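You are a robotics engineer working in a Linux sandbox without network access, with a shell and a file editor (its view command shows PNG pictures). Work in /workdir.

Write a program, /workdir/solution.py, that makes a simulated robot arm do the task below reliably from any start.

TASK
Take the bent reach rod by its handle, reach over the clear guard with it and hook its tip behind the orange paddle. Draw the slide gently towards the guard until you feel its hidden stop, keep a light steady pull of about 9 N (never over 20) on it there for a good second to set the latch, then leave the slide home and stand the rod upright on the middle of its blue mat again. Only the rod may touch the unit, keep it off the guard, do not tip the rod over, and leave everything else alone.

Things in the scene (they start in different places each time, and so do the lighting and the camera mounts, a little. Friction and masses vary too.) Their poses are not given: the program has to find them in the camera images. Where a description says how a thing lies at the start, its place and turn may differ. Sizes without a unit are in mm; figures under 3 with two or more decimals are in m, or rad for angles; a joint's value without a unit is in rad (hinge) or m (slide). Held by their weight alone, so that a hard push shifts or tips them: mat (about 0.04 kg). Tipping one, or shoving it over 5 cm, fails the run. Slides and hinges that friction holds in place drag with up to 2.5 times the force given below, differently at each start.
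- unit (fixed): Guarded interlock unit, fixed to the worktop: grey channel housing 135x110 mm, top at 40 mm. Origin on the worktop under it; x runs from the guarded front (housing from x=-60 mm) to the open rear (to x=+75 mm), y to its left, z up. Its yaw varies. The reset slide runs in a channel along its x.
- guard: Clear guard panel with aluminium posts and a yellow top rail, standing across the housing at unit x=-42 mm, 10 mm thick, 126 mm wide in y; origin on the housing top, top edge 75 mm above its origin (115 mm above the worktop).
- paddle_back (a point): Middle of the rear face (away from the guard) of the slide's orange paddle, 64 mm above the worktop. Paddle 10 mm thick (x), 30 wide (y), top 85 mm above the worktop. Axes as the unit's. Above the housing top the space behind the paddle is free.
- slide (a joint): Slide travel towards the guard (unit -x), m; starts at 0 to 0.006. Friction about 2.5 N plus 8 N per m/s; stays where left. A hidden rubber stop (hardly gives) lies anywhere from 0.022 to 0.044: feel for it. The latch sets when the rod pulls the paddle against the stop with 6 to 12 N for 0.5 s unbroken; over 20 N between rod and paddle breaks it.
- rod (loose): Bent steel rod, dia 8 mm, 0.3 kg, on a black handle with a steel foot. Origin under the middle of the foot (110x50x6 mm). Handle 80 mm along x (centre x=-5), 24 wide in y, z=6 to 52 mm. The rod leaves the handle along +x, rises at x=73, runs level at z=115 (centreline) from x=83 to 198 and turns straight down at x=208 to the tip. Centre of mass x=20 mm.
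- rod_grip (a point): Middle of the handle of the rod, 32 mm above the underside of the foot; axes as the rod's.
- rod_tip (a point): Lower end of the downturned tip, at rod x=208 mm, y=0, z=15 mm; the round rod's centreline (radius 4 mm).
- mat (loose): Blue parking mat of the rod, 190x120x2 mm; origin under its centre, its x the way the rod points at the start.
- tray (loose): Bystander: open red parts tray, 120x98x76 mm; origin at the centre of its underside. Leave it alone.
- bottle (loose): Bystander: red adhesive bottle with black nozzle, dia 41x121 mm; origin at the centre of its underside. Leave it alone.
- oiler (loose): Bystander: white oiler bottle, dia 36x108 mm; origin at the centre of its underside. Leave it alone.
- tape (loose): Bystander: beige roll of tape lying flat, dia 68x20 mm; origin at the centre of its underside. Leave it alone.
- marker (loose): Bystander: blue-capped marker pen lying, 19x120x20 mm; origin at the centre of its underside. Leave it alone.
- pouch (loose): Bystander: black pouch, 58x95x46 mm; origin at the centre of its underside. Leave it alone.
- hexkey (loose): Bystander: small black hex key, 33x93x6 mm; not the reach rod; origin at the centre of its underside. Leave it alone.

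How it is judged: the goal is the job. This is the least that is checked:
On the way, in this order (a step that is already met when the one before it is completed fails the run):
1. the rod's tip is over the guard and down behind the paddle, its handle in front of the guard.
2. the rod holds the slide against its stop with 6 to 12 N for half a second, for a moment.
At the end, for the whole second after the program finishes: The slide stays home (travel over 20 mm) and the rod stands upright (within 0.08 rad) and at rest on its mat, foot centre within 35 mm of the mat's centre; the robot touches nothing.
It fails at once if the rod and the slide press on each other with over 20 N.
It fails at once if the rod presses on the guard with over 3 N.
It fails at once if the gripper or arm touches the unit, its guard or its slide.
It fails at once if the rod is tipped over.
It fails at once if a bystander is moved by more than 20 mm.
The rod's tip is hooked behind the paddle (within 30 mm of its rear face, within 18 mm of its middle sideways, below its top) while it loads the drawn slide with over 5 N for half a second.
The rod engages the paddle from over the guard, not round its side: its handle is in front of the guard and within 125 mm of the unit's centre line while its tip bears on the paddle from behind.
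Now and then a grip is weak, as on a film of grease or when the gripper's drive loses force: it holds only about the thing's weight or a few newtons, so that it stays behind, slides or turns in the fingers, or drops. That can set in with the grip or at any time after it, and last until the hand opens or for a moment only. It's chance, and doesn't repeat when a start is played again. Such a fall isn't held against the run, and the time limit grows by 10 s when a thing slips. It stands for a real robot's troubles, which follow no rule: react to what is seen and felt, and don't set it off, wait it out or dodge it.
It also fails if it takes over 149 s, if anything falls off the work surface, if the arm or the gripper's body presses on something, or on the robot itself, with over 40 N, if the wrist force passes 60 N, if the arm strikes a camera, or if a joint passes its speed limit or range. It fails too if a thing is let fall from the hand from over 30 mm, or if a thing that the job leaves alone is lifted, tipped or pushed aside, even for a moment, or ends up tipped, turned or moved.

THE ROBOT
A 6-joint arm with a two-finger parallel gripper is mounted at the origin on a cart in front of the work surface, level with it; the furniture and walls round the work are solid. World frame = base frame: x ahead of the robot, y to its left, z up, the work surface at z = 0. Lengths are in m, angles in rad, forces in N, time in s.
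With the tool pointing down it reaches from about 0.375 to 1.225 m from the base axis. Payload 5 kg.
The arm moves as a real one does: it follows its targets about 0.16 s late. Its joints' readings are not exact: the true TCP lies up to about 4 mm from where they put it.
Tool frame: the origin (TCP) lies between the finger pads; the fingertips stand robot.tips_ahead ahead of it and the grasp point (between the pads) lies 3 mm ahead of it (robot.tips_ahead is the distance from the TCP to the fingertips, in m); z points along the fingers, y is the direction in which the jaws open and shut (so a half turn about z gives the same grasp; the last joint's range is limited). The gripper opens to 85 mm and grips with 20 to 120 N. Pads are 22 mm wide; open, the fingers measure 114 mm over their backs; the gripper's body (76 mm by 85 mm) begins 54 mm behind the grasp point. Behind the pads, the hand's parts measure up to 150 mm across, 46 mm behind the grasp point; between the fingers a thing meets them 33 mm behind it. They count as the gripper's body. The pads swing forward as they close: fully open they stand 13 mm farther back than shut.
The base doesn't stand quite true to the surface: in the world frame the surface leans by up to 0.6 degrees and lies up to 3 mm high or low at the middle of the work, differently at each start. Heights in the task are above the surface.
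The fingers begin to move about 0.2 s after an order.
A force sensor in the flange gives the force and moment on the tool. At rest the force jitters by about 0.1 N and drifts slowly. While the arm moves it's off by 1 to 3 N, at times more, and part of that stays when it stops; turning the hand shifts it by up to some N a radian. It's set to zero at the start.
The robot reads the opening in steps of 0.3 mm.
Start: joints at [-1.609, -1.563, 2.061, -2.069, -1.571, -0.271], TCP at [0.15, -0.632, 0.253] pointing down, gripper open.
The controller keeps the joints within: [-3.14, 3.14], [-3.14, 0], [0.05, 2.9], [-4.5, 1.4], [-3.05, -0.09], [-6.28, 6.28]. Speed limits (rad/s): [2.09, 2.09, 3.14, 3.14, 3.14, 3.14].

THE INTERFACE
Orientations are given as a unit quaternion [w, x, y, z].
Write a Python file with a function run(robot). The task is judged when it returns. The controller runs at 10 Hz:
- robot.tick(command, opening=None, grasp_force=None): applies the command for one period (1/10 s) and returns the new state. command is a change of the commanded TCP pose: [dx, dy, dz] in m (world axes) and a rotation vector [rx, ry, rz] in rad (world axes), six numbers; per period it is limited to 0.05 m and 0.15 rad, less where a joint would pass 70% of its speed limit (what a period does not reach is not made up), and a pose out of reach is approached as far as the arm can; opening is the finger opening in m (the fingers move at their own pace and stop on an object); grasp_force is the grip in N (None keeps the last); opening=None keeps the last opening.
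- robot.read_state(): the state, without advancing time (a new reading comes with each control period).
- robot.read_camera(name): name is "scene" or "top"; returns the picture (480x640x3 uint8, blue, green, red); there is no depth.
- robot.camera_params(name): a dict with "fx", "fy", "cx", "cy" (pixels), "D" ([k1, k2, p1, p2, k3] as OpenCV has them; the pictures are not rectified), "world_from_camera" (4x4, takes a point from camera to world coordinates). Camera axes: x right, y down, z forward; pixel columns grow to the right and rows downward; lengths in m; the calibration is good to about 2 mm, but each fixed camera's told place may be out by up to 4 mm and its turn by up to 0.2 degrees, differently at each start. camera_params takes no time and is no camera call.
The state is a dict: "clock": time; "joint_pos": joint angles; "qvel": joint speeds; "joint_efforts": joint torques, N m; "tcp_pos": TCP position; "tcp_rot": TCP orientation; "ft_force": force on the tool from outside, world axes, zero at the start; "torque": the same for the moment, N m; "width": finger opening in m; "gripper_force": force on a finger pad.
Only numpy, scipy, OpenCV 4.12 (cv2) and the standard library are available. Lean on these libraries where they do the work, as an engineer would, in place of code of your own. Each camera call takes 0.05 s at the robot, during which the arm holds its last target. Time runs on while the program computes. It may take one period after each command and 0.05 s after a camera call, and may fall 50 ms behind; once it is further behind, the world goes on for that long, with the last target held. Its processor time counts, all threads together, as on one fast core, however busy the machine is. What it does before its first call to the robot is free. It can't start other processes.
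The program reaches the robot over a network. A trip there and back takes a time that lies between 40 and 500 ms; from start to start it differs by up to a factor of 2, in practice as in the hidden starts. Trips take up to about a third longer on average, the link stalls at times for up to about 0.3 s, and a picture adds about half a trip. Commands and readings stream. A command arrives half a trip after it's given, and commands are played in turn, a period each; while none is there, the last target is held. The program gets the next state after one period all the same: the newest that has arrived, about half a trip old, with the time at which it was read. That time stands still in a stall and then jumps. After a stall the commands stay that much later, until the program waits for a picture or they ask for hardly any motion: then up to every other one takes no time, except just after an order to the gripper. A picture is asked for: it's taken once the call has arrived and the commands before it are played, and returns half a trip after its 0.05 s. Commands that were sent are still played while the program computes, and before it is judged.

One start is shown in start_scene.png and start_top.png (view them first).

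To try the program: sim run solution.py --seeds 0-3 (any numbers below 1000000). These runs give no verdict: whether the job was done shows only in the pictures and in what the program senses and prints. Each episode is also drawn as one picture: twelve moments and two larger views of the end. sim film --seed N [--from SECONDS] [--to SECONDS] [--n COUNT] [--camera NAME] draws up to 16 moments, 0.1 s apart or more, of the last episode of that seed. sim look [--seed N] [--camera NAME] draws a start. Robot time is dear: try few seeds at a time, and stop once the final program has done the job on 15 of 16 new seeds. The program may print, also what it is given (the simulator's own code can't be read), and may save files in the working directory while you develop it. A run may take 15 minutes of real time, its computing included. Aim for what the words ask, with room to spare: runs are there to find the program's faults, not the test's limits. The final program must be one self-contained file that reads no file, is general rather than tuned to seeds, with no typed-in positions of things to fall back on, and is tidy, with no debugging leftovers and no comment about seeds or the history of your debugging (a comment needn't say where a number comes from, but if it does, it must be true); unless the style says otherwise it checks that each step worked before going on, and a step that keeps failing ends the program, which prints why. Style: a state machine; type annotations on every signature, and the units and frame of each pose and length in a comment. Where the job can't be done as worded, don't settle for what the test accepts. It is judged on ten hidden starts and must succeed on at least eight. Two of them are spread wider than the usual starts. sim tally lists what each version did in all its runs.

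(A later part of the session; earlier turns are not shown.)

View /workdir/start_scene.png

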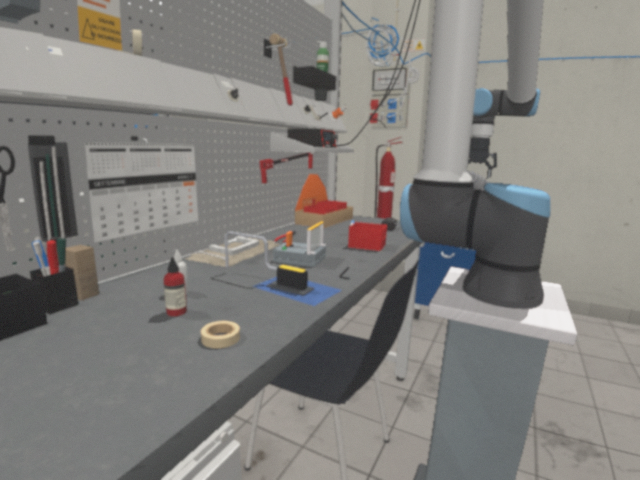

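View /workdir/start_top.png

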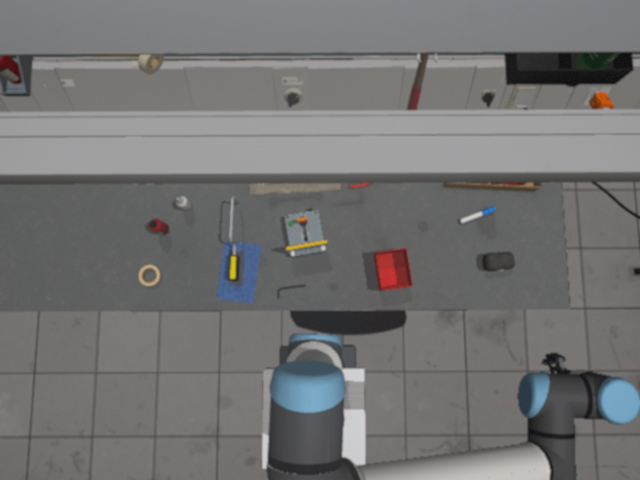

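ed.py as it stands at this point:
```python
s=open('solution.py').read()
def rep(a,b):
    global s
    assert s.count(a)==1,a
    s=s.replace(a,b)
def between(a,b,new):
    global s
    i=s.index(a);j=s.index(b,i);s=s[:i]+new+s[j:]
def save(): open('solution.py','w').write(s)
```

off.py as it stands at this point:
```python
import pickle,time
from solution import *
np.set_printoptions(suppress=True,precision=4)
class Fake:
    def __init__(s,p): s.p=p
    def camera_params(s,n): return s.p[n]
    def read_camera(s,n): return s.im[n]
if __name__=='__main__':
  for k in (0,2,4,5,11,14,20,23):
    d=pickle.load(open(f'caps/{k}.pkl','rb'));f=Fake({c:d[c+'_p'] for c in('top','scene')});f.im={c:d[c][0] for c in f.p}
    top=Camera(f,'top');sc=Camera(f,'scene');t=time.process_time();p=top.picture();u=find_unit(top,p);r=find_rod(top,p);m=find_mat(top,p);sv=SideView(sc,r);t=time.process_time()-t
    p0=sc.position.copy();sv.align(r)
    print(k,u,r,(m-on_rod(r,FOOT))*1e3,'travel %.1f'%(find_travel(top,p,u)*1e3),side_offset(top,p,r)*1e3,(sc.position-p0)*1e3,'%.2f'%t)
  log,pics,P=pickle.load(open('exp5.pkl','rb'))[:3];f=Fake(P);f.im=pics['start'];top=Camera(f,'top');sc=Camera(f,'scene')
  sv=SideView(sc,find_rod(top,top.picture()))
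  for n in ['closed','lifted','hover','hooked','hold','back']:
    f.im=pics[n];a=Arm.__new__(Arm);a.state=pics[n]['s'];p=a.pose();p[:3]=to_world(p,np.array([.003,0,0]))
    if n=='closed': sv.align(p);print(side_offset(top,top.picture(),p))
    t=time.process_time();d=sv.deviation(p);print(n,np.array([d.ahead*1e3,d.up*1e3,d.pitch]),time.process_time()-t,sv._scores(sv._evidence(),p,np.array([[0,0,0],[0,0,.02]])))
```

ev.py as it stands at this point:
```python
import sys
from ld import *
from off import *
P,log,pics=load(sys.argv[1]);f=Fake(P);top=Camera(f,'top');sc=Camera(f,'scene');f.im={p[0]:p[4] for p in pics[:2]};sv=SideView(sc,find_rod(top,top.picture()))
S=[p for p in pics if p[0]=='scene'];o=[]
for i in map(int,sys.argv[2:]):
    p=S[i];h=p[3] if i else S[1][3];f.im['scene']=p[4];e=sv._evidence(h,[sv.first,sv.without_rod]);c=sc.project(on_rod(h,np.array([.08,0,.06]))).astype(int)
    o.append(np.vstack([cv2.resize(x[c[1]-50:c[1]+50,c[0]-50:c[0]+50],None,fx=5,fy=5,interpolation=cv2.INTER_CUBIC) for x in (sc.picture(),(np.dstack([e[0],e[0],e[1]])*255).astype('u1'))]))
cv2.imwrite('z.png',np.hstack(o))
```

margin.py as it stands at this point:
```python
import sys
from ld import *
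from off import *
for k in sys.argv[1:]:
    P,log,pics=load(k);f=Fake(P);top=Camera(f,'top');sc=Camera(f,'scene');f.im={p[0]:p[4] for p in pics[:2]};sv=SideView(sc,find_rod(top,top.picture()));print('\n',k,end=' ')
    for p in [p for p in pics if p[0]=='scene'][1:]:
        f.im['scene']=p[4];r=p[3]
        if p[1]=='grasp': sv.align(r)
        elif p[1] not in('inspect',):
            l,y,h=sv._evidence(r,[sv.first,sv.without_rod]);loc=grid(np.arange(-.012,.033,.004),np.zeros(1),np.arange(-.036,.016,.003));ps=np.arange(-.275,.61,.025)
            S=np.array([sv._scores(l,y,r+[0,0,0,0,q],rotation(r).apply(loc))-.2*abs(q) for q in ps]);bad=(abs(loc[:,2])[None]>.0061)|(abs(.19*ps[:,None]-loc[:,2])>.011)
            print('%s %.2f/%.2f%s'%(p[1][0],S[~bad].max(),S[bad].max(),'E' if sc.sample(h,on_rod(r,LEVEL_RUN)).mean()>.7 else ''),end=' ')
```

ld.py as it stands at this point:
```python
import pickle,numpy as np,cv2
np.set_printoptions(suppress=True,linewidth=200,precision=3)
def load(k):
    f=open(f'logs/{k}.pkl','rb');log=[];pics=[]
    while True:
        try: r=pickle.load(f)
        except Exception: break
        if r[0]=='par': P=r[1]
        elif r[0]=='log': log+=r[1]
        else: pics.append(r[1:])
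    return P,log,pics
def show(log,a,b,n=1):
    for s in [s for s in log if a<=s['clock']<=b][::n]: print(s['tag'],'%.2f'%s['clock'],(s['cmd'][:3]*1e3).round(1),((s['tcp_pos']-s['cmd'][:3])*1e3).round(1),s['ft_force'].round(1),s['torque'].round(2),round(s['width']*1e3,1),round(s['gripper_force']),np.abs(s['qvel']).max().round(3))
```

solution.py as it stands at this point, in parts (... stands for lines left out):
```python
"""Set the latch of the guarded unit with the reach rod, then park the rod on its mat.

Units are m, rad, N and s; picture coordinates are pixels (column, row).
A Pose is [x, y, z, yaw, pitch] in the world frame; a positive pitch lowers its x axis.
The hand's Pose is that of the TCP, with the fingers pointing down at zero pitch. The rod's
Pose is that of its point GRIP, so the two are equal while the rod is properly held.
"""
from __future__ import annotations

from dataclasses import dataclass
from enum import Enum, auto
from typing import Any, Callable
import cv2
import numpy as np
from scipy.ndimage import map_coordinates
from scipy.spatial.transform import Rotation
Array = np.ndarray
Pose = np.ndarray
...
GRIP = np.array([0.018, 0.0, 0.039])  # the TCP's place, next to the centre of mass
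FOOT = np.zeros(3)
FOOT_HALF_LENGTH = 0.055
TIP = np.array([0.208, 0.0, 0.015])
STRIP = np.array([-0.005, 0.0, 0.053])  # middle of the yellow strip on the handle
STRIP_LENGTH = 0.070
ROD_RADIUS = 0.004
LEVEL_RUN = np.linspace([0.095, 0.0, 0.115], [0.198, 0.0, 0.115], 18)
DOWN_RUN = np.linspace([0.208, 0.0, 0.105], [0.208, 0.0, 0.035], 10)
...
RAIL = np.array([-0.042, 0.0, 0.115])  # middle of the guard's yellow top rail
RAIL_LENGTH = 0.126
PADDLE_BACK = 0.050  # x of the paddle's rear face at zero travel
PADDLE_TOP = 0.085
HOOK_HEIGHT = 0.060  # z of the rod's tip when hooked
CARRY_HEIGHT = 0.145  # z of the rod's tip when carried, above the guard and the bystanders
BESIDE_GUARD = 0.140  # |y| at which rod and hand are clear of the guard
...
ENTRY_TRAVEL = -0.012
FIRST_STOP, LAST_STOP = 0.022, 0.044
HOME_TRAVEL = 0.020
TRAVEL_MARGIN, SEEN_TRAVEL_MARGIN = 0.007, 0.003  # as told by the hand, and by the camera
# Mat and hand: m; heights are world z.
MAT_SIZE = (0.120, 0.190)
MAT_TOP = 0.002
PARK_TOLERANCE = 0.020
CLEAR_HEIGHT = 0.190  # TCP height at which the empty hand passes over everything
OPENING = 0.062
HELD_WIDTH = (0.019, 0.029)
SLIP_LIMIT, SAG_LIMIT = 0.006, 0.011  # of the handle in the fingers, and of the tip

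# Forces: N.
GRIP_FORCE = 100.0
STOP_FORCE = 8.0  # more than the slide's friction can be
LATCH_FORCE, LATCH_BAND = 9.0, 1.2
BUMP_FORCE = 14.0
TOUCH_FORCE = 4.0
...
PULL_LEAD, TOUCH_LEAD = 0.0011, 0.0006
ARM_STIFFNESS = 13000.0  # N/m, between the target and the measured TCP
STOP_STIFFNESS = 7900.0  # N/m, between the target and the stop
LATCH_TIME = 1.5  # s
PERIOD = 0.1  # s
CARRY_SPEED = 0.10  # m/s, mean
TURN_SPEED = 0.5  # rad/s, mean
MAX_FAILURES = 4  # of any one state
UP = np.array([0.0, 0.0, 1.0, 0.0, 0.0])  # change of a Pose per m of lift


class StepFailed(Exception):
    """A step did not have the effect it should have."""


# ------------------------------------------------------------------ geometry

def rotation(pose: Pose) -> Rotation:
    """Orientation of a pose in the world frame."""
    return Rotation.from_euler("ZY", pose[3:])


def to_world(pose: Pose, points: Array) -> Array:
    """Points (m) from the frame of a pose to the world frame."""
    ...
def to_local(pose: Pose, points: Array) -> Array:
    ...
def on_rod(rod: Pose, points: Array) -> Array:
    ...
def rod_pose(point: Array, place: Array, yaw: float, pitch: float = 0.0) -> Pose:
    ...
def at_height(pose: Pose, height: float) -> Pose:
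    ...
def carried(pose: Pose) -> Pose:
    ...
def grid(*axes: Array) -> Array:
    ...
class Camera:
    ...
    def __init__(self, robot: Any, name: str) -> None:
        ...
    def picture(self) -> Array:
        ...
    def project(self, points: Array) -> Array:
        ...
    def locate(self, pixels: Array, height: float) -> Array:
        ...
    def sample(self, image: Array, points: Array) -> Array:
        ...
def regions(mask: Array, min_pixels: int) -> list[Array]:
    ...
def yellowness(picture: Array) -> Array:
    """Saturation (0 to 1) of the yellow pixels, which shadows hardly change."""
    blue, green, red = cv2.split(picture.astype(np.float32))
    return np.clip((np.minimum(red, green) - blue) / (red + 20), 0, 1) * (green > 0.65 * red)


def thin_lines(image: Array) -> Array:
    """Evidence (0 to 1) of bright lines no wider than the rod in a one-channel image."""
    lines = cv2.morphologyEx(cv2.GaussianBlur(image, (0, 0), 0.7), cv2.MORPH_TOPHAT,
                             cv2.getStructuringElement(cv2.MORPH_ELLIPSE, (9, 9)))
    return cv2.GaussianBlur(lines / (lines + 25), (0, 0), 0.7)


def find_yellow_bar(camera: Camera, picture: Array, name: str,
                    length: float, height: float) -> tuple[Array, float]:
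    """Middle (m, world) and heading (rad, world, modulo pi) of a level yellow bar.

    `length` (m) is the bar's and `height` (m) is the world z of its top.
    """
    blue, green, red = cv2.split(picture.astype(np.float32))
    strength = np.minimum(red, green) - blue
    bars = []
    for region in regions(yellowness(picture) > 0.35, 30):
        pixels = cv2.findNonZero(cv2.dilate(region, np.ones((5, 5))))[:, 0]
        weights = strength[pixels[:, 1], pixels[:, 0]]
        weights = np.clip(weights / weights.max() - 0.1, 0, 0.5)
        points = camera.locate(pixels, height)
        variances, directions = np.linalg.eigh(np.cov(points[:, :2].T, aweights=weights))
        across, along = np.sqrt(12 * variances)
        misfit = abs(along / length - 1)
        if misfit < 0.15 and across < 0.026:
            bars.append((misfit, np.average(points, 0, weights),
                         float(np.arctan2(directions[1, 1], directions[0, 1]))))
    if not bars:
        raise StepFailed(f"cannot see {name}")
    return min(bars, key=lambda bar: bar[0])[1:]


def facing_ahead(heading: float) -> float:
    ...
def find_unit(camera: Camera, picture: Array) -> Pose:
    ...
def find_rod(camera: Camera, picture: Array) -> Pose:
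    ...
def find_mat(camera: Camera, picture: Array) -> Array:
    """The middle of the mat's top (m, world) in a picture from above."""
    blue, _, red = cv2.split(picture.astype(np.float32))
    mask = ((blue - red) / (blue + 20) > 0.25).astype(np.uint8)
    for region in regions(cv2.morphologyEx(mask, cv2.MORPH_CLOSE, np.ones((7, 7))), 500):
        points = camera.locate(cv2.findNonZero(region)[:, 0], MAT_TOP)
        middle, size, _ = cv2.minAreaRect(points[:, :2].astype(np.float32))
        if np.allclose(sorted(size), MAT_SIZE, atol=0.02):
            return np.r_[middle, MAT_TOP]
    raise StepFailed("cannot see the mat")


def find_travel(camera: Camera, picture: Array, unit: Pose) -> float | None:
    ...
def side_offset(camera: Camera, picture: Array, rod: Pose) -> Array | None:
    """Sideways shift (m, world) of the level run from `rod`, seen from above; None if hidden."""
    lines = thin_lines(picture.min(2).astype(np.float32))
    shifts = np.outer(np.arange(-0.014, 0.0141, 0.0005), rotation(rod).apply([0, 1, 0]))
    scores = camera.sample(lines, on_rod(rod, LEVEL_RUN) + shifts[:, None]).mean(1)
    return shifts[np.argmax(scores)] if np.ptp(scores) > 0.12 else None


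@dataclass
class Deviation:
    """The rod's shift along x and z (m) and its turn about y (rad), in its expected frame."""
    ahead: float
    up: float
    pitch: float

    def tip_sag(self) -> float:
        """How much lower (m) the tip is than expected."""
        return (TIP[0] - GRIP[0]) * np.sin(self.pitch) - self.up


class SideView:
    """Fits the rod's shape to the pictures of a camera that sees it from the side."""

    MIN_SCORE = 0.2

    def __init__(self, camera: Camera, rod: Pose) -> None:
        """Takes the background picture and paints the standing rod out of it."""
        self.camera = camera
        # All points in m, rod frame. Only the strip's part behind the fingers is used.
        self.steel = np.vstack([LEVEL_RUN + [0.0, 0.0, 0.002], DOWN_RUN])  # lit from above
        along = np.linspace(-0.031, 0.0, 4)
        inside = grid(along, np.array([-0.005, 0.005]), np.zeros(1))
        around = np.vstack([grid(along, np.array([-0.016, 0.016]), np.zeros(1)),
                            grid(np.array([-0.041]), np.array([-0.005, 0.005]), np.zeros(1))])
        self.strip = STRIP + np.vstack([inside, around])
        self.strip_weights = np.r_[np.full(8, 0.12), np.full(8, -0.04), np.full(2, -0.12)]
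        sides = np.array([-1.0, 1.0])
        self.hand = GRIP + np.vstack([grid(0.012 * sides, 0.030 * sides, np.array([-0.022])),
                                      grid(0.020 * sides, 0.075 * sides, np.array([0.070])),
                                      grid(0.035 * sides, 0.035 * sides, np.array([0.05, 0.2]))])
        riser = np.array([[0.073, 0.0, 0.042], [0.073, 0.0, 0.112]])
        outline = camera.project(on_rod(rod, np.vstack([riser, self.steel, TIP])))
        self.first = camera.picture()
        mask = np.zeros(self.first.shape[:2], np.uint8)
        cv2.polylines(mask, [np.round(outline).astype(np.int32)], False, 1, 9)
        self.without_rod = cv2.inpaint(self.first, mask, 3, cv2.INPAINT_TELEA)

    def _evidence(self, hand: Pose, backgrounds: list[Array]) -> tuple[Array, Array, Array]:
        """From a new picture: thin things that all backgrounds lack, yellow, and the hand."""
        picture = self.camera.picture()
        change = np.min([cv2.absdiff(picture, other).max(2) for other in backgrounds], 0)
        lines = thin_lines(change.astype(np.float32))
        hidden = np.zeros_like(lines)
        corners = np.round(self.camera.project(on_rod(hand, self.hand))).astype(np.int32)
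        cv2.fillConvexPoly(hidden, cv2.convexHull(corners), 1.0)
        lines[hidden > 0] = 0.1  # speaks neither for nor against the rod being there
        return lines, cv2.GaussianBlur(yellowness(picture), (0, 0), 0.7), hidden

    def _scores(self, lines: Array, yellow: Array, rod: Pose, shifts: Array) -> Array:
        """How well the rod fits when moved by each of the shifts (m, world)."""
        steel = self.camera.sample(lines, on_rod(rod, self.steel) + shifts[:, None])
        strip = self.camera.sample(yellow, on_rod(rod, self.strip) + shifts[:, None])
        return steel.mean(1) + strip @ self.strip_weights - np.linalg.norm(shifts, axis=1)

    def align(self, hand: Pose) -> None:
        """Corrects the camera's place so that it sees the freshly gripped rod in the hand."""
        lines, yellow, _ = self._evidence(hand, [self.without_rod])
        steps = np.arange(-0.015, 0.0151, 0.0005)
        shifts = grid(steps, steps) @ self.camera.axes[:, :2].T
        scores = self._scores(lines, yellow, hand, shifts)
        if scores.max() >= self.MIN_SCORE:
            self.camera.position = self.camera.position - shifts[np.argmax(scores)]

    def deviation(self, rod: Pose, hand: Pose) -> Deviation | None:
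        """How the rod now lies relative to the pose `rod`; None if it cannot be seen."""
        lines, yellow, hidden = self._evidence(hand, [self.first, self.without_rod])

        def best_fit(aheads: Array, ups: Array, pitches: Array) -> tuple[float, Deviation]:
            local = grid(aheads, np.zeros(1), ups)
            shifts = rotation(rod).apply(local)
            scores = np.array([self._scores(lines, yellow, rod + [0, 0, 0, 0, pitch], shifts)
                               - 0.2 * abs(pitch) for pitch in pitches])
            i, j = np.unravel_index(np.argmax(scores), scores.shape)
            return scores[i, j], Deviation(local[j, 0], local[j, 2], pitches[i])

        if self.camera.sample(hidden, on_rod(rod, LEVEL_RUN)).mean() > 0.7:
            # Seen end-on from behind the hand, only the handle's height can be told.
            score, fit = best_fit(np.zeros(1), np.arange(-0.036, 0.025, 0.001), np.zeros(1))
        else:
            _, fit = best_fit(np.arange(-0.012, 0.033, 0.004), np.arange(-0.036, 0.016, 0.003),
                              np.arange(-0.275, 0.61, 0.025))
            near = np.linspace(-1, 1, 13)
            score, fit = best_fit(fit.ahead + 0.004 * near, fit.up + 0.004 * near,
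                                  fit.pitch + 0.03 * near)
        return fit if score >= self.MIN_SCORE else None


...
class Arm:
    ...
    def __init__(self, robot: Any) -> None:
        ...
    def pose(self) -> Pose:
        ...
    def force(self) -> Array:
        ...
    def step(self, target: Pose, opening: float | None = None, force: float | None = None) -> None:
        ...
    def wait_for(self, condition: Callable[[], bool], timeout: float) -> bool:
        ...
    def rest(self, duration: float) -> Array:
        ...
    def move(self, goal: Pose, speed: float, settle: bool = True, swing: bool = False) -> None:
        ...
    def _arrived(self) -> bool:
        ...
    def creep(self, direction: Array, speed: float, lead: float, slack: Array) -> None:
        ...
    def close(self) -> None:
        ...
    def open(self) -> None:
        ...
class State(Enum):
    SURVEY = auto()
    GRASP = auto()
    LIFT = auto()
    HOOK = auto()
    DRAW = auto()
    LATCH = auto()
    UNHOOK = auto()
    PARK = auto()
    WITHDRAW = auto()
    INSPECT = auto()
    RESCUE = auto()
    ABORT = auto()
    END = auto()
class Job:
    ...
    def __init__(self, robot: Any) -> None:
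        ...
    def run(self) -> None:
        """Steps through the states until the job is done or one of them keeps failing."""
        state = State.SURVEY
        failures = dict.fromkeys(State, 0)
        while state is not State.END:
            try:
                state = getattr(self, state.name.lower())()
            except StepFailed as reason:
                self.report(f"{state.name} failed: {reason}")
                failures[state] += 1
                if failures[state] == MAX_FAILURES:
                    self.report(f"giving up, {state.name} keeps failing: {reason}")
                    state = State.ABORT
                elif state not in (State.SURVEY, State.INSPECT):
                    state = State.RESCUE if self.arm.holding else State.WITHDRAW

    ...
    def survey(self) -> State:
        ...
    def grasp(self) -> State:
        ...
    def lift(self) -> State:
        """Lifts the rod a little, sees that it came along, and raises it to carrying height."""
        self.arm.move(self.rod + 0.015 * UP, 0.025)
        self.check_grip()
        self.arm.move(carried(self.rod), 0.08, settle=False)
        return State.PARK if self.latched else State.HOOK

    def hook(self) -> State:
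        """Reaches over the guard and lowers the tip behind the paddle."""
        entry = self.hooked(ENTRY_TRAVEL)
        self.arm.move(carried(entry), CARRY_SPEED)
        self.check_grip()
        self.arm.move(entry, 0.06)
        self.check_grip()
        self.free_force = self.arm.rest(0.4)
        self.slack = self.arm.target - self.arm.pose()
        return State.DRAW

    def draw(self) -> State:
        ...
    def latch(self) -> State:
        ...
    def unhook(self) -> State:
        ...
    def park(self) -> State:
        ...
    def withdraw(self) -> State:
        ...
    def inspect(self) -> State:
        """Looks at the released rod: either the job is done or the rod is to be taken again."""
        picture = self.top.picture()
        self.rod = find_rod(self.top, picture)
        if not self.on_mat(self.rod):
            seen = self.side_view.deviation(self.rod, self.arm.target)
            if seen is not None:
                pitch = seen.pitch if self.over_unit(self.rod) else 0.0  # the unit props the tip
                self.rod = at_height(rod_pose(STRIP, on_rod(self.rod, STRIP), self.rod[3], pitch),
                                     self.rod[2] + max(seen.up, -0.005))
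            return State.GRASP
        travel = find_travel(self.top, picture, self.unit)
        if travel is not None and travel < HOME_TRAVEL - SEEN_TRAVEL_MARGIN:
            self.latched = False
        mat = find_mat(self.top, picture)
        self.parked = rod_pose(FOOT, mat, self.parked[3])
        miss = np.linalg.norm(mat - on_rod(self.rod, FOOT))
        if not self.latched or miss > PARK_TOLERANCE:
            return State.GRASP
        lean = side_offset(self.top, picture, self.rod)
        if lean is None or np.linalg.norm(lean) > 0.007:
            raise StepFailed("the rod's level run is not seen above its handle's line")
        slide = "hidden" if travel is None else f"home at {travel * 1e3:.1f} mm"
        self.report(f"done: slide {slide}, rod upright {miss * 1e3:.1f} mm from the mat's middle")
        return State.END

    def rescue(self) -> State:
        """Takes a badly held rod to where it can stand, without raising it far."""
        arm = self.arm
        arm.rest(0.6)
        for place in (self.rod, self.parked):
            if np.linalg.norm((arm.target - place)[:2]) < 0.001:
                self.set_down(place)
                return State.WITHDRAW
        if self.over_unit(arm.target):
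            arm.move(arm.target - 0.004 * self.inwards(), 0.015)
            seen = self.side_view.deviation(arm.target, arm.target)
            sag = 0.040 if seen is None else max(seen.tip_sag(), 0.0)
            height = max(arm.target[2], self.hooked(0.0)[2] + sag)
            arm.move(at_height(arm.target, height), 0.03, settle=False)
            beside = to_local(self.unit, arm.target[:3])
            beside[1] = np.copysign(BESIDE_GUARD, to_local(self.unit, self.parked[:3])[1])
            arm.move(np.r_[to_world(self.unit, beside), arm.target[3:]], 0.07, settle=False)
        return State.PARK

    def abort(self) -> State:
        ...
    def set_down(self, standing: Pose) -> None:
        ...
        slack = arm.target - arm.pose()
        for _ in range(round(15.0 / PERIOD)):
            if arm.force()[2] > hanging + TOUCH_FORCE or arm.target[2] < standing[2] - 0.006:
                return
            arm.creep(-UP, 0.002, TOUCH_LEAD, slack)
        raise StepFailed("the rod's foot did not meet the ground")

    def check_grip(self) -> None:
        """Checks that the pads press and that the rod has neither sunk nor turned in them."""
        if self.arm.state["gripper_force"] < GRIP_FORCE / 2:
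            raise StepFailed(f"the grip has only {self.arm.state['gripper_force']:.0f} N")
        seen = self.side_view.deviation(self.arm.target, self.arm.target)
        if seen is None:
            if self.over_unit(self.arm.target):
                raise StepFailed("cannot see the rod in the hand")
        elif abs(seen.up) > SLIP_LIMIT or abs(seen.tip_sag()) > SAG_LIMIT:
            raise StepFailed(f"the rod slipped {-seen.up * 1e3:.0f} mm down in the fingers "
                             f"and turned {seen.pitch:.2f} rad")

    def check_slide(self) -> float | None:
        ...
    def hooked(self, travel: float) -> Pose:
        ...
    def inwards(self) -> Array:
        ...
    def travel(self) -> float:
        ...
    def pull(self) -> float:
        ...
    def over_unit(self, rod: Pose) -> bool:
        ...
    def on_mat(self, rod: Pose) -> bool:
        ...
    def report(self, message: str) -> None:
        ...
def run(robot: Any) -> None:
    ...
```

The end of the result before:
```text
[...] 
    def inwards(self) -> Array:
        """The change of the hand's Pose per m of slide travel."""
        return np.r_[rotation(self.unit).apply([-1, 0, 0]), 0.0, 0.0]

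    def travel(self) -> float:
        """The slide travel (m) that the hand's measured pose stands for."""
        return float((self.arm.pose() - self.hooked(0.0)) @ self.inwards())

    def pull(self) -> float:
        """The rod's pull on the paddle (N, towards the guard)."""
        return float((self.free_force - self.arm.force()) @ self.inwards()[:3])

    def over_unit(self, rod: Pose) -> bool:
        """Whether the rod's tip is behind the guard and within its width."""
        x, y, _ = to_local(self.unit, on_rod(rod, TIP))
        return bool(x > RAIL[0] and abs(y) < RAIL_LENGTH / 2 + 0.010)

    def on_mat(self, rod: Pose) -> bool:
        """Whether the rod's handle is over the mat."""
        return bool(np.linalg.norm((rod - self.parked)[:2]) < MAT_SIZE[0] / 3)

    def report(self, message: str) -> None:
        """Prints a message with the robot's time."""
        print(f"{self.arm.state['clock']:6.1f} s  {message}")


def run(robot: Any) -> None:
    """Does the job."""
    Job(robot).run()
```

```bash
cd /workdir; python3 - <<'E'
from ed import *
rep('''    """A step did not have the effect it should have."""
''','''    """A step did not have the effect it should have."""


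class Unfinished(StepFailed):
    """The final look shows that the rod has to be taken up again."""
''')
rep('''                elif state not in (State''','''                elif isinstance(reason, Unfinished):
                    state = State.GRASP
                elif state not in (State''')
between('        travel = find_travel(self.top, picture, self.unit)\n','        lean = side_offset','''        if not self.latched:
            return State.GRASP
        travel = find_travel(self.top, picture, self.unit)
        if travel is not None and travel < HOME_TRAVEL:
            self.latched = False
            raise Unfinished(f"the slide is at only {travel * 1e3:.0f} mm")
        mat = find_mat(self.top, picture)
        miss = np.linalg.norm(mat - on_rod(self.rod, FOOT))
        if miss > PARK_TOLERANCE:
            self.parked = rod_pose(FOOT, mat, self.parked[3])
            raise Unfinished(f"the rod stands {miss * 1e3:.0f} mm from the mat's middle")
''')
rep('''            arm.move(arm.target - 0.004 * self.inwards(), 0.015)
''','''            back_off = np.clip(self.travel() - ENTRY_TRAVEL, 0.0, 0.004)  # m, from the paddle
            arm.move(arm.target - back_off * self.inwards(), 0.015)
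''')
rep('''    blue, green, red = cv2.split(picture.astype(np.float32))
    travels''','''    blue, _, red = cv2.split(picture.astype(np.float32))
    travels''')
rep('np.arange(-0.036, 0.016, 0.003)','np.arange(-0.036, 0.022, 0.003)')
rep('''Units are m, rad, N and s; picture''','''Units are m, rad, N and s throughout, speeds m/s; picture''')
save()
E
for s in $(seq 24 63); do mv $(sim look --seed $s --camera top | grep -o '/workdir.*png') L/top_$s.png; done
python3 - <<'E'
from off import *
d=pickle.load(open('caps/0.pkl','rb'));f=Fake({'top':d['top_p']});top=Camera(f,'top');R=[]
for s in range(64):
    f.im={'top':cv2.imread(f'L/top_{s}.png')};p=top.picture()
    try:
        u=find_unit(top,p);r=find_rod(top,p);m=find_mat(top,p);t=find_travel(top,p,u);so=side_offset(top,p,r)
    except StepFailed as e: print(s,e);continue
    c=lambda X:np.array([top.sample(p[...,i].astype('f4'),X[None])[0] for i in range(3)])
    a=c(to_world(u,RAIL));b=c(to_world(np.r_[m,r[3:]],np.array([-.08,.04,0])));l=to_local(u,r[:3])
    R.append([u[0],u[1],u[3],r[0],r[1],r[3],a[1]/a[2],(b[0]-b[2])/(b[0]+20),np.nan if t is None else t,np.linalg.norm(so),np.linalg.norm(m-on_rod(r,FOOT)),np.hypot(l[0]+.042,abs(l[1])-.063)])
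R=np.array(R);np.set_printoptions(linewidth=200);print(len(R),np.isnan(R).sum());print(np.nanmin(R,0),np.nanmax(R,0),np.nanargmin(R,0),np.nanargmax(R,0),sep='\n')
E
```

```text
64 1
[ 0.527  -0.1642 -0.2166  0.4311 -0.3382 -0.7224  0.7759  0.3885 -0.001   0.      0.0026  0.0957]
[0.6831 0.1717 0.2225 0.5287 0.4365 0.6622 1.0085 0.4989 0.0073 0.0035 0.0185 0.4267]
[21 60  0 22 60  2 20 34 47 17 35 63]
[46 59 44 25 21 45  5 61 48 57 32 15]
```

```bash
cd /workdir; for s in 21 46 60 63; do sim run solution.py --seeds $s; done
```

```text
seed 21: ran (67.6 s)
  peaks (forces smoothed over 0.04 s; joint_speed as a share of its limit): {'wrist_N': 10.52, 'joint_speed': 0.4}
  printed:
      43.8 s  held 9.0 N on the stop at 29.4 mm
      65.6 s  done: slide home at 29.8 mm, rod upright 1.3 mm from the mat's middle
seed 21 drawn, picture: /workdir/pics/film_27_21.png
1 run
seed 46: ran (62.86 s)
  peaks (forces smoothed over 0.04 s; joint_speed as a share of its limit): {'wrist_N': 13.76, 'joint_speed': 0.38}
  printed:
      37.8 s  held 9.1 N on the stop at 22.6 mm
      60.5 s  done: slide home at 23.8 mm, rod upright 1.6 mm from the mat's middle
seed 46 drawn, picture: /workdir/pics/film_28_46.png
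1 run
seed 60: ran (108.25 s)
  peaks (forces smoothed over 0.04 s; joint_speed as a share of its limit): {'wrist_N': 10.0, 'joint_speed': 0.22}
  printed:
      11.2 s  LIFT failed: the rod slipped 4 mm down in the fingers and turned 0.07 rad
      37.6 s  LIFT failed: the rod slipped 4 mm down in the fingers and turned 0.07 rad
      63.5 s  LIFT failed: the rod slipped 4 mm down in the fingers and turned 0.07 rad
      89.4 s  LIFT failed: the rod slipped 3 mm down in the fingers and turned 0.07 rad
      89.4 s  giving up, LIFT keeps failing: the rod slipped 3 mm down in the fingers and turned 0.07 rad
seed 60 drawn, picture: /workdir/pics/film_29_60.png
1 run
seed 63: ran (68.17 s)
  peaks (forces smoothed over 0.04 s; joint_speed as a share of its limit): {'wrist_N': 11.58, 'joint_speed': 0.4}
  printed:
      48.2 s  held 8.9 N on the stop at 39.7 mm
      66.2 s  done: slide home at 39.5 mm, rod upright 0.4 mm from the mat's middle
seed 63 drawn, picture: /workdir/pics/film_30_63.png
1 run
```

```bash
cd /workdir; (cat solution.py; echo "INJ=None
Job.rescue=lambda s: (s.arm.move(s.arm.target+.027*UP,.05),s.side_view.deviation(s.arm.target,s.arm.target),State.END)[-1]
Job.hook=lambda s: State.END"; cat harness.txt) > dev.py; sim run dev.py --seeds 60; mv logs/last.pkl logs/60.pkl; python3 ev.py 60 0 1 2 3; python3 margin.py 60
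```

View /workdir/z.png

```text
seed 60: ran (15.68 s)
  peaks (forces smoothed over 0.04 s; joint_speed as a share of its limit): {'wrist_N': 7.42, 'joint_speed': 0.17}
  printed:
    
    [survey 0.0] [ 0.518 -0.168  0.     0.22   0.   ] [ 0.461 -0.341  0.041  0.079  0.   ]travel0 5.8
    [grasp 0.0] top [-0.198  2.492  0.   ] scene [2.777 1.205 0.916]
    [lift 9.1] (1 -4 0.065)   11.6 s  LIFT failed: the rod slipped 4 mm down in the fingers and turned 0.07 rad
    
    [rescue 11.6] (0 -7 0.025) 
seed 60 drawn, picture: /workdir/pics/film_31_60.png
1 run

 60 l 0.44/0.47 r 0.47/0.45
```

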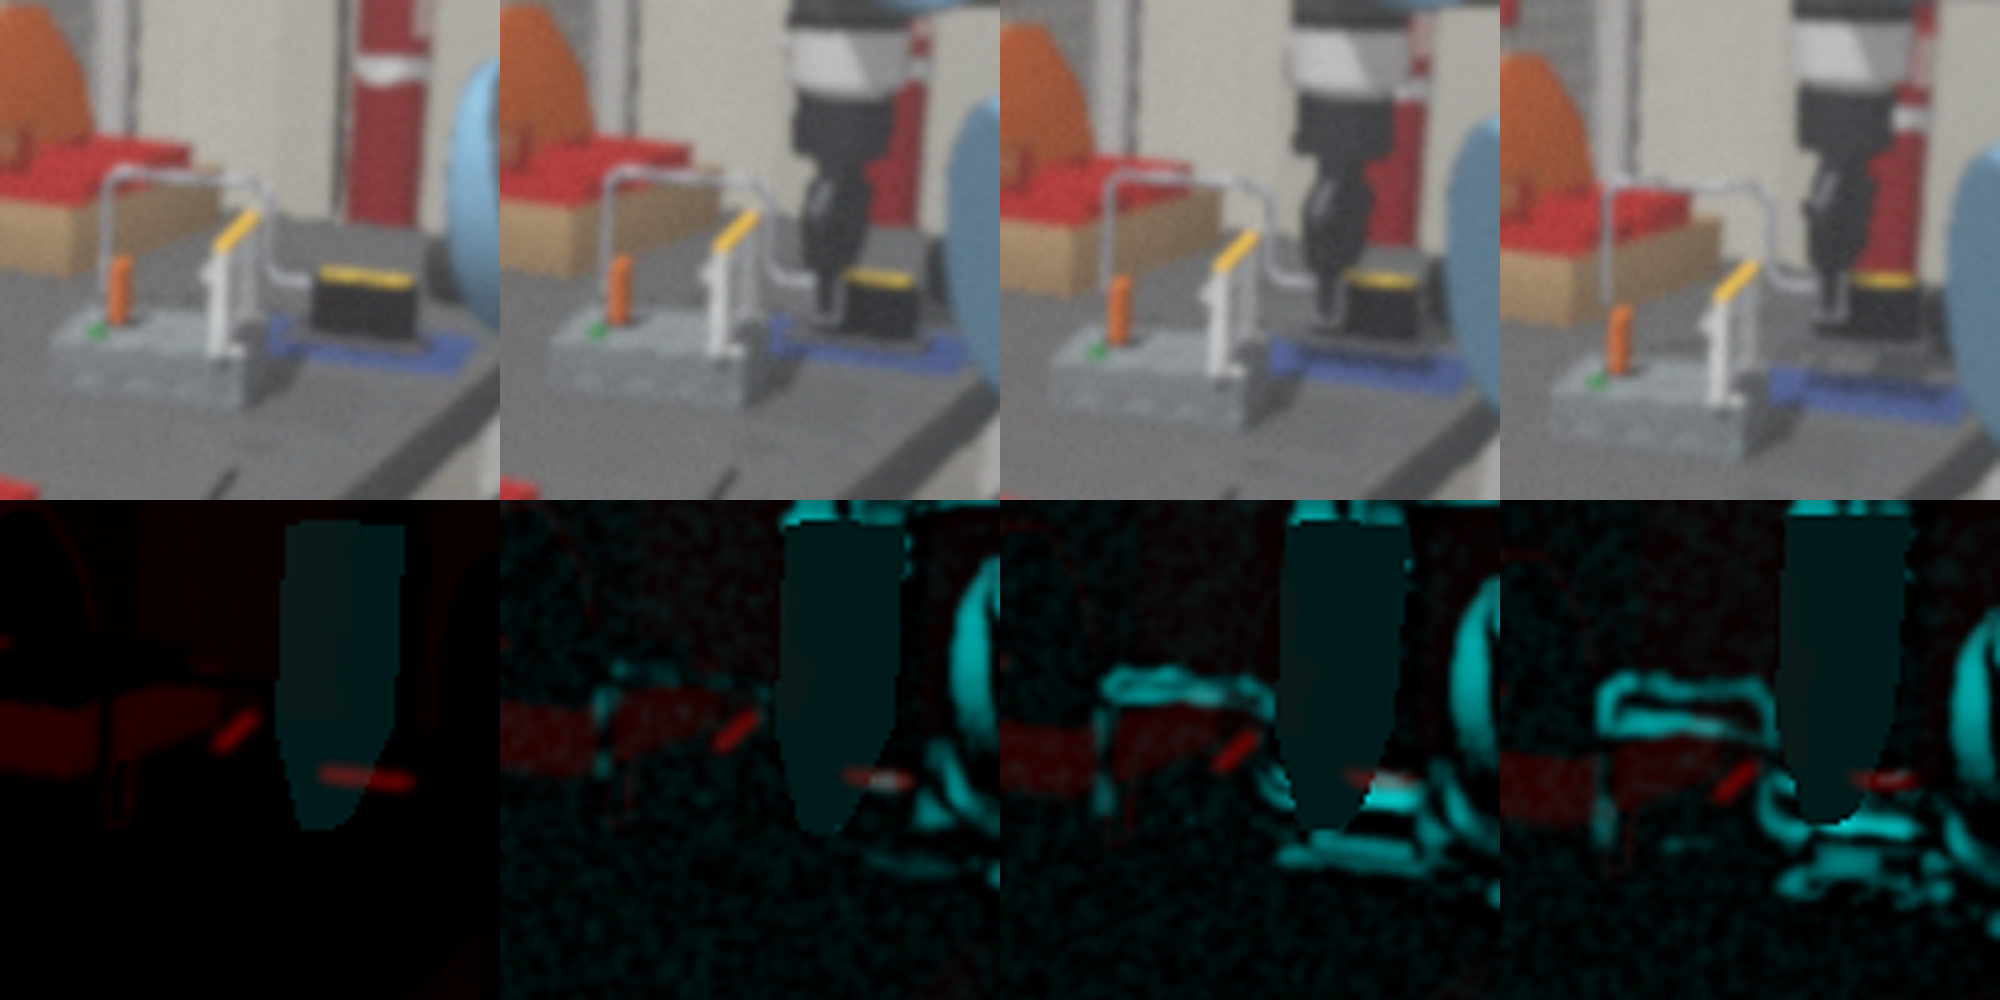

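```bash
cd /workdir; python3 - <<'E'
from ed import *
rep('"""Takes the background picture and paints the standing rod out of it."""','"""Takes the background picture and marks where the rod stands in it."""')
between('        self.first = camera.picture()','    def _scores','''        self.background = camera.picture()
        mask = np.zeros(self.background.shape[:2], np.uint8)
        self.first_place = cv2.polylines(mask, [np.int32(np.round(outline))], False, 1, 13) > 0

    def _behind_hand(self, hand: Pose) -> Array:
        """The hand's silhouette, as an image of zeros and ones."""
        corners = np.int32(np.round(self.camera.project(on_rod(hand, self.hand))))
        blank = np.zeros(self.background.shape[:2], np.float32)
        return cv2.fillConvexPoly(blank, cv2.convexHull(corners), 1.0)

    def _new_lines(self, picture: Array) -> Array:
        """Evidence of thin things that the background lacks, but not of the gap the rod left."""
        lines = thin_lines(cv2.absdiff(picture, self.background).max(2))
        return np.where(self.first_place, np.minimum(lines, thin_lines(picture.min(2))), lines)

''')
rep('''        lines, yellow, _ = self._evidence(hand, [self.without_rod])
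''','''        picture = self.camera.picture()
        lines = np.where(self._behind_hand(hand), self.NEUTRAL, thin_lines(picture.min(2)))
        yellow = cv2.GaussianBlur(yellowness(picture), (0, 0), 0.7)
''')
between('    def deviation(self','        def best_fit','''    def deviation(self, rod: Pose, hand: Pose, height_only: bool = False) -> Deviation | None:
        """How the rod now lies relative to the pose `rod`; None if it cannot be seen.

        With `height_only`, or if the hand hides the steel, only the handle's height is fitted.
        """
        picture = self.camera.picture()
        hidden = self._behind_hand(hand)
        if self.camera.sample(hidden, on_rod(rod, LEVEL_RUN)).mean() > 0.7:
            height_only = True
        lines = np.where((hidden > 0) | height_only, self.NEUTRAL, self._new_lines(picture))
        yellow = cv2.GaussianBlur(yellowness(picture), (0, 0), 0.7)

''')
between('        if self.camera.sample(hidden, on_rod(rod, LEVEL_RUN)).mean() > 0.7:\n            # Seen','            score, fit = best_fit(np.zeros','        if height_only:\n')
rep('    MIN_SCORE = 0.2\n','    MIN_SCORE = 0.2\n    NEUTRAL = 0.1  # evidence that speaks neither for nor against the rod being there\n')
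rep('''    lines = cv2.morphologyEx(cv2.GaussianBlur(image, (0, 0), 0.7), cv2.MORPH_TOPHAT,''','''    lines = cv2.morphologyEx(cv2.GaussianBlur(np.float32(image), (0, 0), 0.7), cv2.MORPH_TOPHAT,''')
rep('thin_lines(picture.min(2).astype(np.float32))','thin_lines(picture.min(2))')
rep('''0.025)
        self.check_grip()''','''0.025)
        self.check_grip(height_only=True)''')
rep('def check_grip(self)','def check_grip(self, height_only: bool = False)')
rep('deviation(self.arm.target, self.arm.target)','deviation(self.arm.target, self.arm.target, height_only)')
save()
E
cat > replay.py <<'E'
import sys
from ld import *
from off import *
for k in sys.argv[1:]:
    P,log,pics=load(k);f=Fake(P);top=Camera(f,'top');sc=Camera(f,'scene');f.im={p[0]:p[4] for p in pics[:2]};sv=SideView(sc,find_rod(top,top.picture()));p0=sc.position.copy();print('\n#',k)
    for p in pics[2:]:
        f.im[p[0]]=p[4]
        if p[0]=='top': continue
        if p[1]=='grasp': sv.align(p[3]);print(((sc.position-p0)*1e3).round(1),end=' ');continue
        r=find_rod(top,top.picture()) if p[1]=='inspect' else p[3]
        d=sv.deviation(r,p[3],p[1]=='lift');print(p[1]+(d and '(%.0f %.0f sag%.0f)'%(d.ahead*1e3,d.up*1e3,d.tip_sag()*1e3) or 'None'),end=' ')
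E
python3 replay.py 60 0 2 4 7 8 9 11 14 20 23
```

```text

# 60
[2.8 1.2 0.9] lift(0 -1 sag1) rescue(0 -7 sag10) 
# 0
[ 5.7  3.2 -0.8] lift(0 0 sag-0) hook(-1 1 sag-1) hook(-3 0 sag-1) draw(-1 1 sag-1) draw(-1 1 sag-1) draw(4 -1 sag-1) draw(10 -3 sag-2) rescue(8 -4 sag-0) park(0 -3 sag3) [ 5.7  3.2 -0.8] lift(0 0 sag-0) hook(-1 1 sag-1) hook(-3 0 sag0) draw(-1 1 sag-1) latch(0 1 sag-1) unhook(0 1 sag-1) park(0 0 sag-0) 
# 2
[ 1.4 -1.5  7.7] lift(0 0 sag-0) hook(-1 1 sag-2) hook(-2 1 sag-2) draw(-1 1 sag-3) draw(0 1 sag-2) draw(-2 1 sag-3) latch(-1 2 sag-3) unhook(-1 1 sag-1) park(0 0 sag-0) 
# 4
[-5.7 -2.1 -3.3] lift(0 -1 sag1) hook(1 0 sag0) hook(1 1 sag-1) draw(1 1 sag-1) draw(1 1 sag-1) draw(1 1 sag-1) draw(2 1 sag-1) draw(3 1 sag-1) latch(4 1 sag-1) unhook(4 0 sag0) park(1 -1 sag1) 
# 7
[5.2 1.7 5. ] lift(0 -3 sag3) 
# 8
[-2.8 -1.2 -1.4] lift(0 -1 sag1) hook(-1 -1 sag-1) hook(-1 -1 sag-1) draw(1 -2 sag-1) draw(0 -1 sag-1) inspect(1 -1 sag-4) [-3.5 -1.9 -0.4] lift(0 -1 sag1) hook(0 -1 sag-1) hook(-3 -1 sag0) draw(-1 -1 sag0) draw(-3 -1 sag-0) latch(-2 -1 sag-0) unhook(-1 -1 sag0) park(-2 -1 sag-0) 
# 9
[-8.4 -4.4  0.5] lift(0 -1 sag1) hook(-16 -5 sag2) hook(-16 -5 sag3) draw(-16 -4 sag3) draw(-16 -4 sag3) latch(-16 -4 sag3) inspect(-16 0 sag0) [4.9 1.3 4.9] lift(0 -15 sag15) rescue(-5 -15 sag15) inspect(-7 4 sag-3) [5.9 1.7 5.4] lift(0 0 sag-0) park(0 0 sag1) 
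# 11
[-1.3 -1.7  3.4] lift(0 -1 sag1) hook(4 -1 sag-1) hook(3 -1 sag-0) draw(5 0 sag-1) draw(4 0 sag-1) draw(4 0 sag-2) draw(3 0 sag-2) latch(5 1 sag-1) unhook(3 -1 sag1) park(2 -1 sag-1) 
# 14
[-1.  -1.3  2.9] lift(0 0 sag-0) hook(1 -1 sag2) hook(2 1 sag-2) draw(3 1 sag-3) draw(4 1 sag-4) inspect(1 1 sag-7) [-2.9 -2.1  1.9] lift(0 1 sag-1) rescue(0 -2 sag14) inspect(-2 0 sag-7) [-2.8 -2.3  2.9] lift(0 -1 sag1) hook(-1 -2 sag7) hook(-1 -1 sag3) draw(-1 -1 sag3) draw(0 -1 sag3) draw(0 -1 sag4) latch(-1 -1 sag4) unhook(-1 -1 sag2) park(-2 -2 sag4) 
# 20
[7.1 3.6 2.1] lift(0 0 sag-0) hook(1 0 sag-1) hook(1 1 sag-3) draw(2 1 sag-3) draw(3 1 sag-4) draw(2 1 sag-4) draw(1 1 sag-4) latch(2 1 sag-3) unhook(2 0 sag-2) park(1 0 sag0) 
# 23
[ 2.5  1.7 -1. ] lift(0 -2 sag2) hook(1 0 sag-1) hook(3 0 sag-1) draw(3 0 sag-1) draw(3 0 sag-2) draw(3 0 sag-2) latch(3 1 sag-3) unhook(3 0 sag-1) park(-1 -1 sag1)
```

```bash
cd /workdir; python3 - <<'E'
from ed import *
rep(' * (green > 0.65 * red)\n','\n')
rep('"""Saturation (0 to 1) of the yellow pixels, which shadows hardly change."""','"""The share (0 to 1) of yellow in each pixel, which shadows hardly change."""')
rep('regions(yellowness(picture) > 0.35, 30)','regions((yellowness(picture) > 0.35) & (green > 0.65 * red), 30)')
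rep('''        lines = np.where(self._behind_hand(hand), self.NEUTRAL, thin_lines(picture.min(2)))
''','''        # The background has bright lines too, so they count for less than the strip.
        lines = np.where(self._behind_hand(hand), 0.0, 0.3 * thin_lines(picture.min(2)))
''')
rep('if scores.max() >= self.MIN_SCORE:','if scores.max() >= self.MIN_SCORE - self.NEUTRAL:')
rep('SLIP_LIMIT, SAG_LIMIT = 0.006, 0.011  # of the handle in the fingers, and of the tip','''SLIP_LIMIT = 0.009  # of the handle in the fingers
SAG_LIMIT = 0.015  # of the tip, which then still clears the housing and overlaps the paddle''')
rep('self.rod + 0.015 * UP','self.rod + 0.018 * UP')
save()
E
python3 replay.py 60 0 2 4 7 8 9 11 14 20 23
```

```text

# 60
[2.8 1.1 1.4] lift(0 -1 sag1) rescue(0 -6 sag9) 
# 0
[ 5.7  3.2 -0.8] lift(0 0 sag-0) hook(-1 1 sag-1) hook(-3 0 sag-1) draw(-1 1 sag-1) draw(-1 1 sag-1) draw(4 -1 sag-1) draw(10 -3 sag-2) rescue(7 -4 sag-0) park(0 -3 sag3) [ 5.7  3.2 -0.8] lift(0 0 sag-0) hook(-1 1 sag-1) hook(-3 0 sag0) draw(-4 1 sag-1) latch(-1 1 sag-1) unhook(0 1 sag-1) park(0 0 sag-0) 
# 2
[ 1.4 -1.5  7.7] lift(0 0 sag-0) hook(-1 1 sag-2) hook(-2 1 sag-2) draw(-1 1 sag-3) draw(0 1 sag-3) draw(-2 1 sag-3) latch(-1 2 sag-3) unhook(-1 2 sag-2) park(0 0 sag-0) 
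# 4
[-5.7 -2.1 -3.3] lift(0 -1 sag1) hook(1 1 sag-1) hook(1 1 sag-1) draw(1 1 sag-1) draw(1 1 sag-1) draw(1 1 sag-1) draw(2 1 sag-1) draw(3 1 sag-1) latch(4 1 sag-1) unhook(4 0 sag0) park(1 -1 sag1) 
# 7
[5.3 1.5 6. ] lift(0 -2 sag2) 
# 8
[-2.7 -1.3 -0.9] lift(0 -1 sag1) hook(-1 0 sag-1) hook(-1 -1 sag-1) draw(1 -1 sag-2) draw(1 -1 sag-1) inspect(1 0 sag-5) [-3.  -1.8  0.1] lift(0 -1 sag1) hook(0 0 sag0) hook(-2 -1 sag-0) draw(0 -1 sag-0) draw(-2 -1 sag-0) latch(-1 0 sag-1) unhook(-1 -1 sag-0) park(-1 -1 sag-0) 
# 9
[6.4 1.8 6.3] lift(0 -1 sag1) hook(-1 0 sag-3) hook(-3 0 sag-2) draw(-4 1 sag-2) draw(-3 1 sag-2) latch(-3 2 sag-2) inspect(-5 5 sag-4) [5.9 1.7 5.4] lift(0 -14 sag14) rescue(-3 -14 sag14) inspect(-5 4 sag-3) [5.9 1.7 5.4] lift(0 0 sag-0) park(0 0 sag1) 
# 11
[-0.4 -1.2  3.4] lift(0 -1 sag1) hook(5 -1 sag-1) hook(4 -1 sag-0) draw(6 0 sag-1) draw(5 0 sag-1) draw(5 0 sag-2) draw(4 0 sag-2) latch(4 1 sag-1) unhook(4 -1 sag1) park(3 -1 sag-1) 
# 14
[-0.6 -1.1  2.9] lift(0 0 sag-0) hook(2 0 sag0) hook(3 0 sag0) draw(3 1 sag-3) draw(5 1 sag-4) inspect(1 1 sag-7) [-3.8 -2.5  1.4] lift(0 0 sag-0) rescue(-1 -2 sag14) inspect(-3 -1 sag-6) [-3.2 -2.5  2.9] lift(0 -1 sag1) hook(-2 -2 sag6) hook(-1 -1 sag3) draw(-1 -1 sag2) draw(0 -1 sag3) draw(-1 -1 sag4) latch(-1 -1 sag4) unhook(-1 -1 sag2) park(-2 -2 sag4) 
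# 20
[4.  1.9 1.6] lift(0 0 sag-0) hook(-2 0 sag-1) hook(-3 1 sag-3) draw(-1 1 sag-3) draw(-1 1 sag-3) draw(1 1 sag-4) draw(-2 1 sag-3) latch(-2 1 sag-3) unhook(-1 0 sag-1) park(-3 1 sag-1) 
# 23
[ 3.   1.8 -0.5] lift(0 -1 sag1) hook(3 1 sag-1) hook(3 1 sag-2) draw(4 1 sag-2) draw(3 1 sag-2) draw(3 0 sag-2) latch(5 1 sag-3) unhook(4 1 sag-2) park(0 -1 sag1)
```

```bash
cd /workdir; awk 'length>100' solution.py; sed -n '/^class SideView/,/^class Arm/p' solution.py; sim run solution.py --seeds 60; sim run solution.py --seeds 100-103
```

```text
class SideView:
    """Fits the rod's shape to the pictures of a camera that sees it from the side."""

    MIN_SCORE = 0.2
    NEUTRAL = 0.1  # evidence that speaks neither for nor against the rod being there

    def __init__(self, camera: Camera, rod: Pose) -> None:
        """Takes the background picture and marks where the rod stands in it."""
        self.camera = camera
        # All points in m, rod frame. Only the strip's part behind the fingers is used.
        self.steel = np.vstack([LEVEL_RUN + [0.0, 0.0, 0.002], DOWN_RUN])  # lit from above
        along = np.linspace(-0.031, 0.0, 4)
        inside = grid(along, np.array([-0.005, 0.005]), np.zeros(1))
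        around = np.vstack([grid(along, np.array([-0.016, 0.016]), np.zeros(1)),
                            grid(np.array([-0.041]), np.array([-0.005, 0.005]), np.zeros(1))])
        self.strip = STRIP + np.vstack([inside, around])
        self.strip_weights = np.r_[np.full(8, 0.12), np.full(8, -0.04), np.full(2, -0.12)]
        sides = np.array([-1.0, 1.0])
        self.hand = GRIP + np.vstack([grid(0.012 * sides, 0.030 * sides, np.array([-0.022])),
                                      grid(0.020 * sides, 0.075 * sides, np.array([0.070])),
                                      grid(0.035 * sides, 0.035 * sides, np.array([0.05, 0.2]))])
        riser = np.array([[0.073, 0.0, 0.042], [0.073, 0.0, 0.112]])
        outline = camera.project(on_rod(rod, np.vstack([riser, self.steel, TIP])))
        self.background = camera.picture()
        mask = np.zeros(self.background.shape[:2], np.uint8)
        self.first_place = cv2.polylines(mask, [np.int32(np.round(outline))], False, 1, 13) > 0

    def _behind_hand(self, hand: Pose) -> Array:
        """The hand's silhouette, as an image of zeros and ones."""
        corners = np.int32(np.round(self.camera.project(on_rod(hand, self.hand))))
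        blank = np.zeros(self.background.shape[:2], np.float32)
        return cv2.fillConvexPoly(blank, cv2.convexHull(corners), 1.0)

    def _new_lines(self, picture: Array) -> Array:
        """Evidence of thin things that the background lacks, but not of the gap the rod left."""
        lines = thin_lines(cv2.absdiff(picture, self.background).max(2))
        return np.where(self.first_place, np.minimum(lines, thin_lines(picture.min(2))), lines)

    def _scores(self, lines: Array, yellow: Array, rod: Pose, shifts: Array) -> Array:
        """How well the rod fits when moved by each of the shifts (m, world)."""
        steel = self.camera.sample(lines, on_rod(rod, self.steel) + shifts[:, None])
        strip = self.camera.sample(yellow, on_rod(rod, self.strip) + shifts[:, None])
        return steel.mean(1) + strip @ self.strip_weights - np.linalg.norm(shifts, axis=1)

    def align(self, hand: Pose) -> None:
        """Corrects the camera's place so that it sees the freshly gripped rod in the hand."""
        picture = self.camera.picture()
        # The background has bright lines too, so they count for less than the strip.
        lines = np.where(self._behind_hand(hand), 0.0, 0.3 * thin_lines(picture.min(2)))
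        yellow = cv2.GaussianBlur(yellowness(picture), (0, 0), 0.7)
        steps = np.arange(-0.015, 0.0151, 0.0005)
        shifts = grid(steps, steps) @ self.camera.axes[:, :2].T
        scores = self._scores(lines, yellow, hand, shifts)
        if scores.max() >= self.MIN_SCORE - self.NEUTRAL:
            self.camera.position = self.camera.position - shifts[np.argmax(scores)]

    def deviation(self, rod: Pose, hand: Pose, height_only: bool = False) -> Deviation | None:
        """How the rod now lies relative to the pose `rod`; None if it cannot be seen.

        With `height_only`, or if the hand hides the steel, only the handle's height is fitted.
        """
        picture = self.camera.picture()
        hidden = self._behind_hand(hand)
        if self.camera.sample(hidden, on_rod(rod, LEVEL_RUN)).mean() > 0.7:
            height_only = True
        lines = np.where((hidden > 0) | height_only, self.NEUTRAL, self._new_lines(picture))
        yellow = cv2.GaussianBlur(yellowness(picture), (0, 0), 0.7)

        def best_fit(aheads: Array, ups: Array, pitches: Array) -> tuple[float, Deviation]:
            local = grid(aheads, np.zeros(1), ups)
            shifts = rotation(rod).apply(local)
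            scores = np.array([self._scores(lines, yellow, rod + [0, 0, 0, 0, pitch], shifts)
                               - 0.2 * abs(pitch) for pitch in pitches])
            i, j = np.unravel_index(np.argmax(scores), scores.shape)
            return scores[i, j], Deviation(local[j, 0], local[j, 2], pitches[i])

        if height_only:
            score, fit = best_fit(np.zeros(1), np.arange(-0.036, 0.025, 0.001), np.zeros(1))
        else:
            _, fit = best_fit(np.arange(-0.012, 0.033, 0.004), np.arange(-0.036, 0.022, 0.003),
                              np.arange(-0.275, 0.61, 0.025))
            near = np.linspace(-1, 1, 13)
            score, fit = best_fit(fit.ahead + 0.004 * near, fit.up + 0.004 * near,
                                  fit.pitch + 0.03 * near)
        return fit if score >= self.MIN_SCORE else None


# -------------------------------------------------------------------- motion

class Arm:
seed 60: ran (54.98 s)
  peaks (forces smoothed over 0.04 s; joint_speed as a share of its limit): {'wrist_N': 16.41, 'joint_speed': 0.19}
  printed:
      35.2 s  held 8.5 N on the stop at 26.2 mm
      52.9 s  done: slide home at 24.8 mm, rod upright 1.2 mm from the mat's middle
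seed 60 drawn, picture: /workdir/pics/film_32_60.png
1 run
seed 100: ran (53.51 s)
  peaks (forces smoothed over 0.04 s; joint_speed as a share of its limit): {'wrist_N': 11.9, 'joint_speed': 0.39}
  printed:
      33.3 s  held 8.7 N on the stop at 21.3 mm
      51.5 s  done: slide home at 22.3 mm, rod upright 0.5 mm from the mat's middle
seed 101: ran (70.93 s)
  peaks (forces smoothed over 0.04 s; joint_speed as a share of its limit): {'wrist_N': 13.3, 'joint_speed': 0.35}
  printed:
      47.7 s  held 9.2 N on the stop at 37.1 mm
      68.8 s  done: slide home at 37.5 mm, rod upright 0.5 mm from the mat's middle
seed 102: ran (63.75 s)
  peaks (forces smoothed over 0.04 s; joint_speed as a share of its limit): {'wrist_N': 13.73, 'joint_speed': 0.22}
  printed:
      42.4 s  held 9.3 N on the stop at 30.5 mm
      61.5 s  done: slide home at 28.3 mm, rod upright 0.3 mm from the mat's middle
seed 103: ran (62.22 s)
  peaks (forces smoothed over 0.04 s; joint_speed as a share of its limit): {'wrist_N': 11.43, 'joint_speed': 0.18}
  printed:
      40.0 s  held 9.3 N on the stop at 25.3 mm
      60.0 s  done: slide home at 24.8 mm, rod upright 1.8 mm from the mat's middle
seed 100 drawn, picture: /workdir/pics/film_36_100.png
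seed 101 drawn, picture: /workdir/pics/film_36_101.png
seed 102 drawn, picture: /workdir/pics/film_36_102.png
seed 103 drawn, picture: /workdir/pics/film_36_103.png
4 run
```

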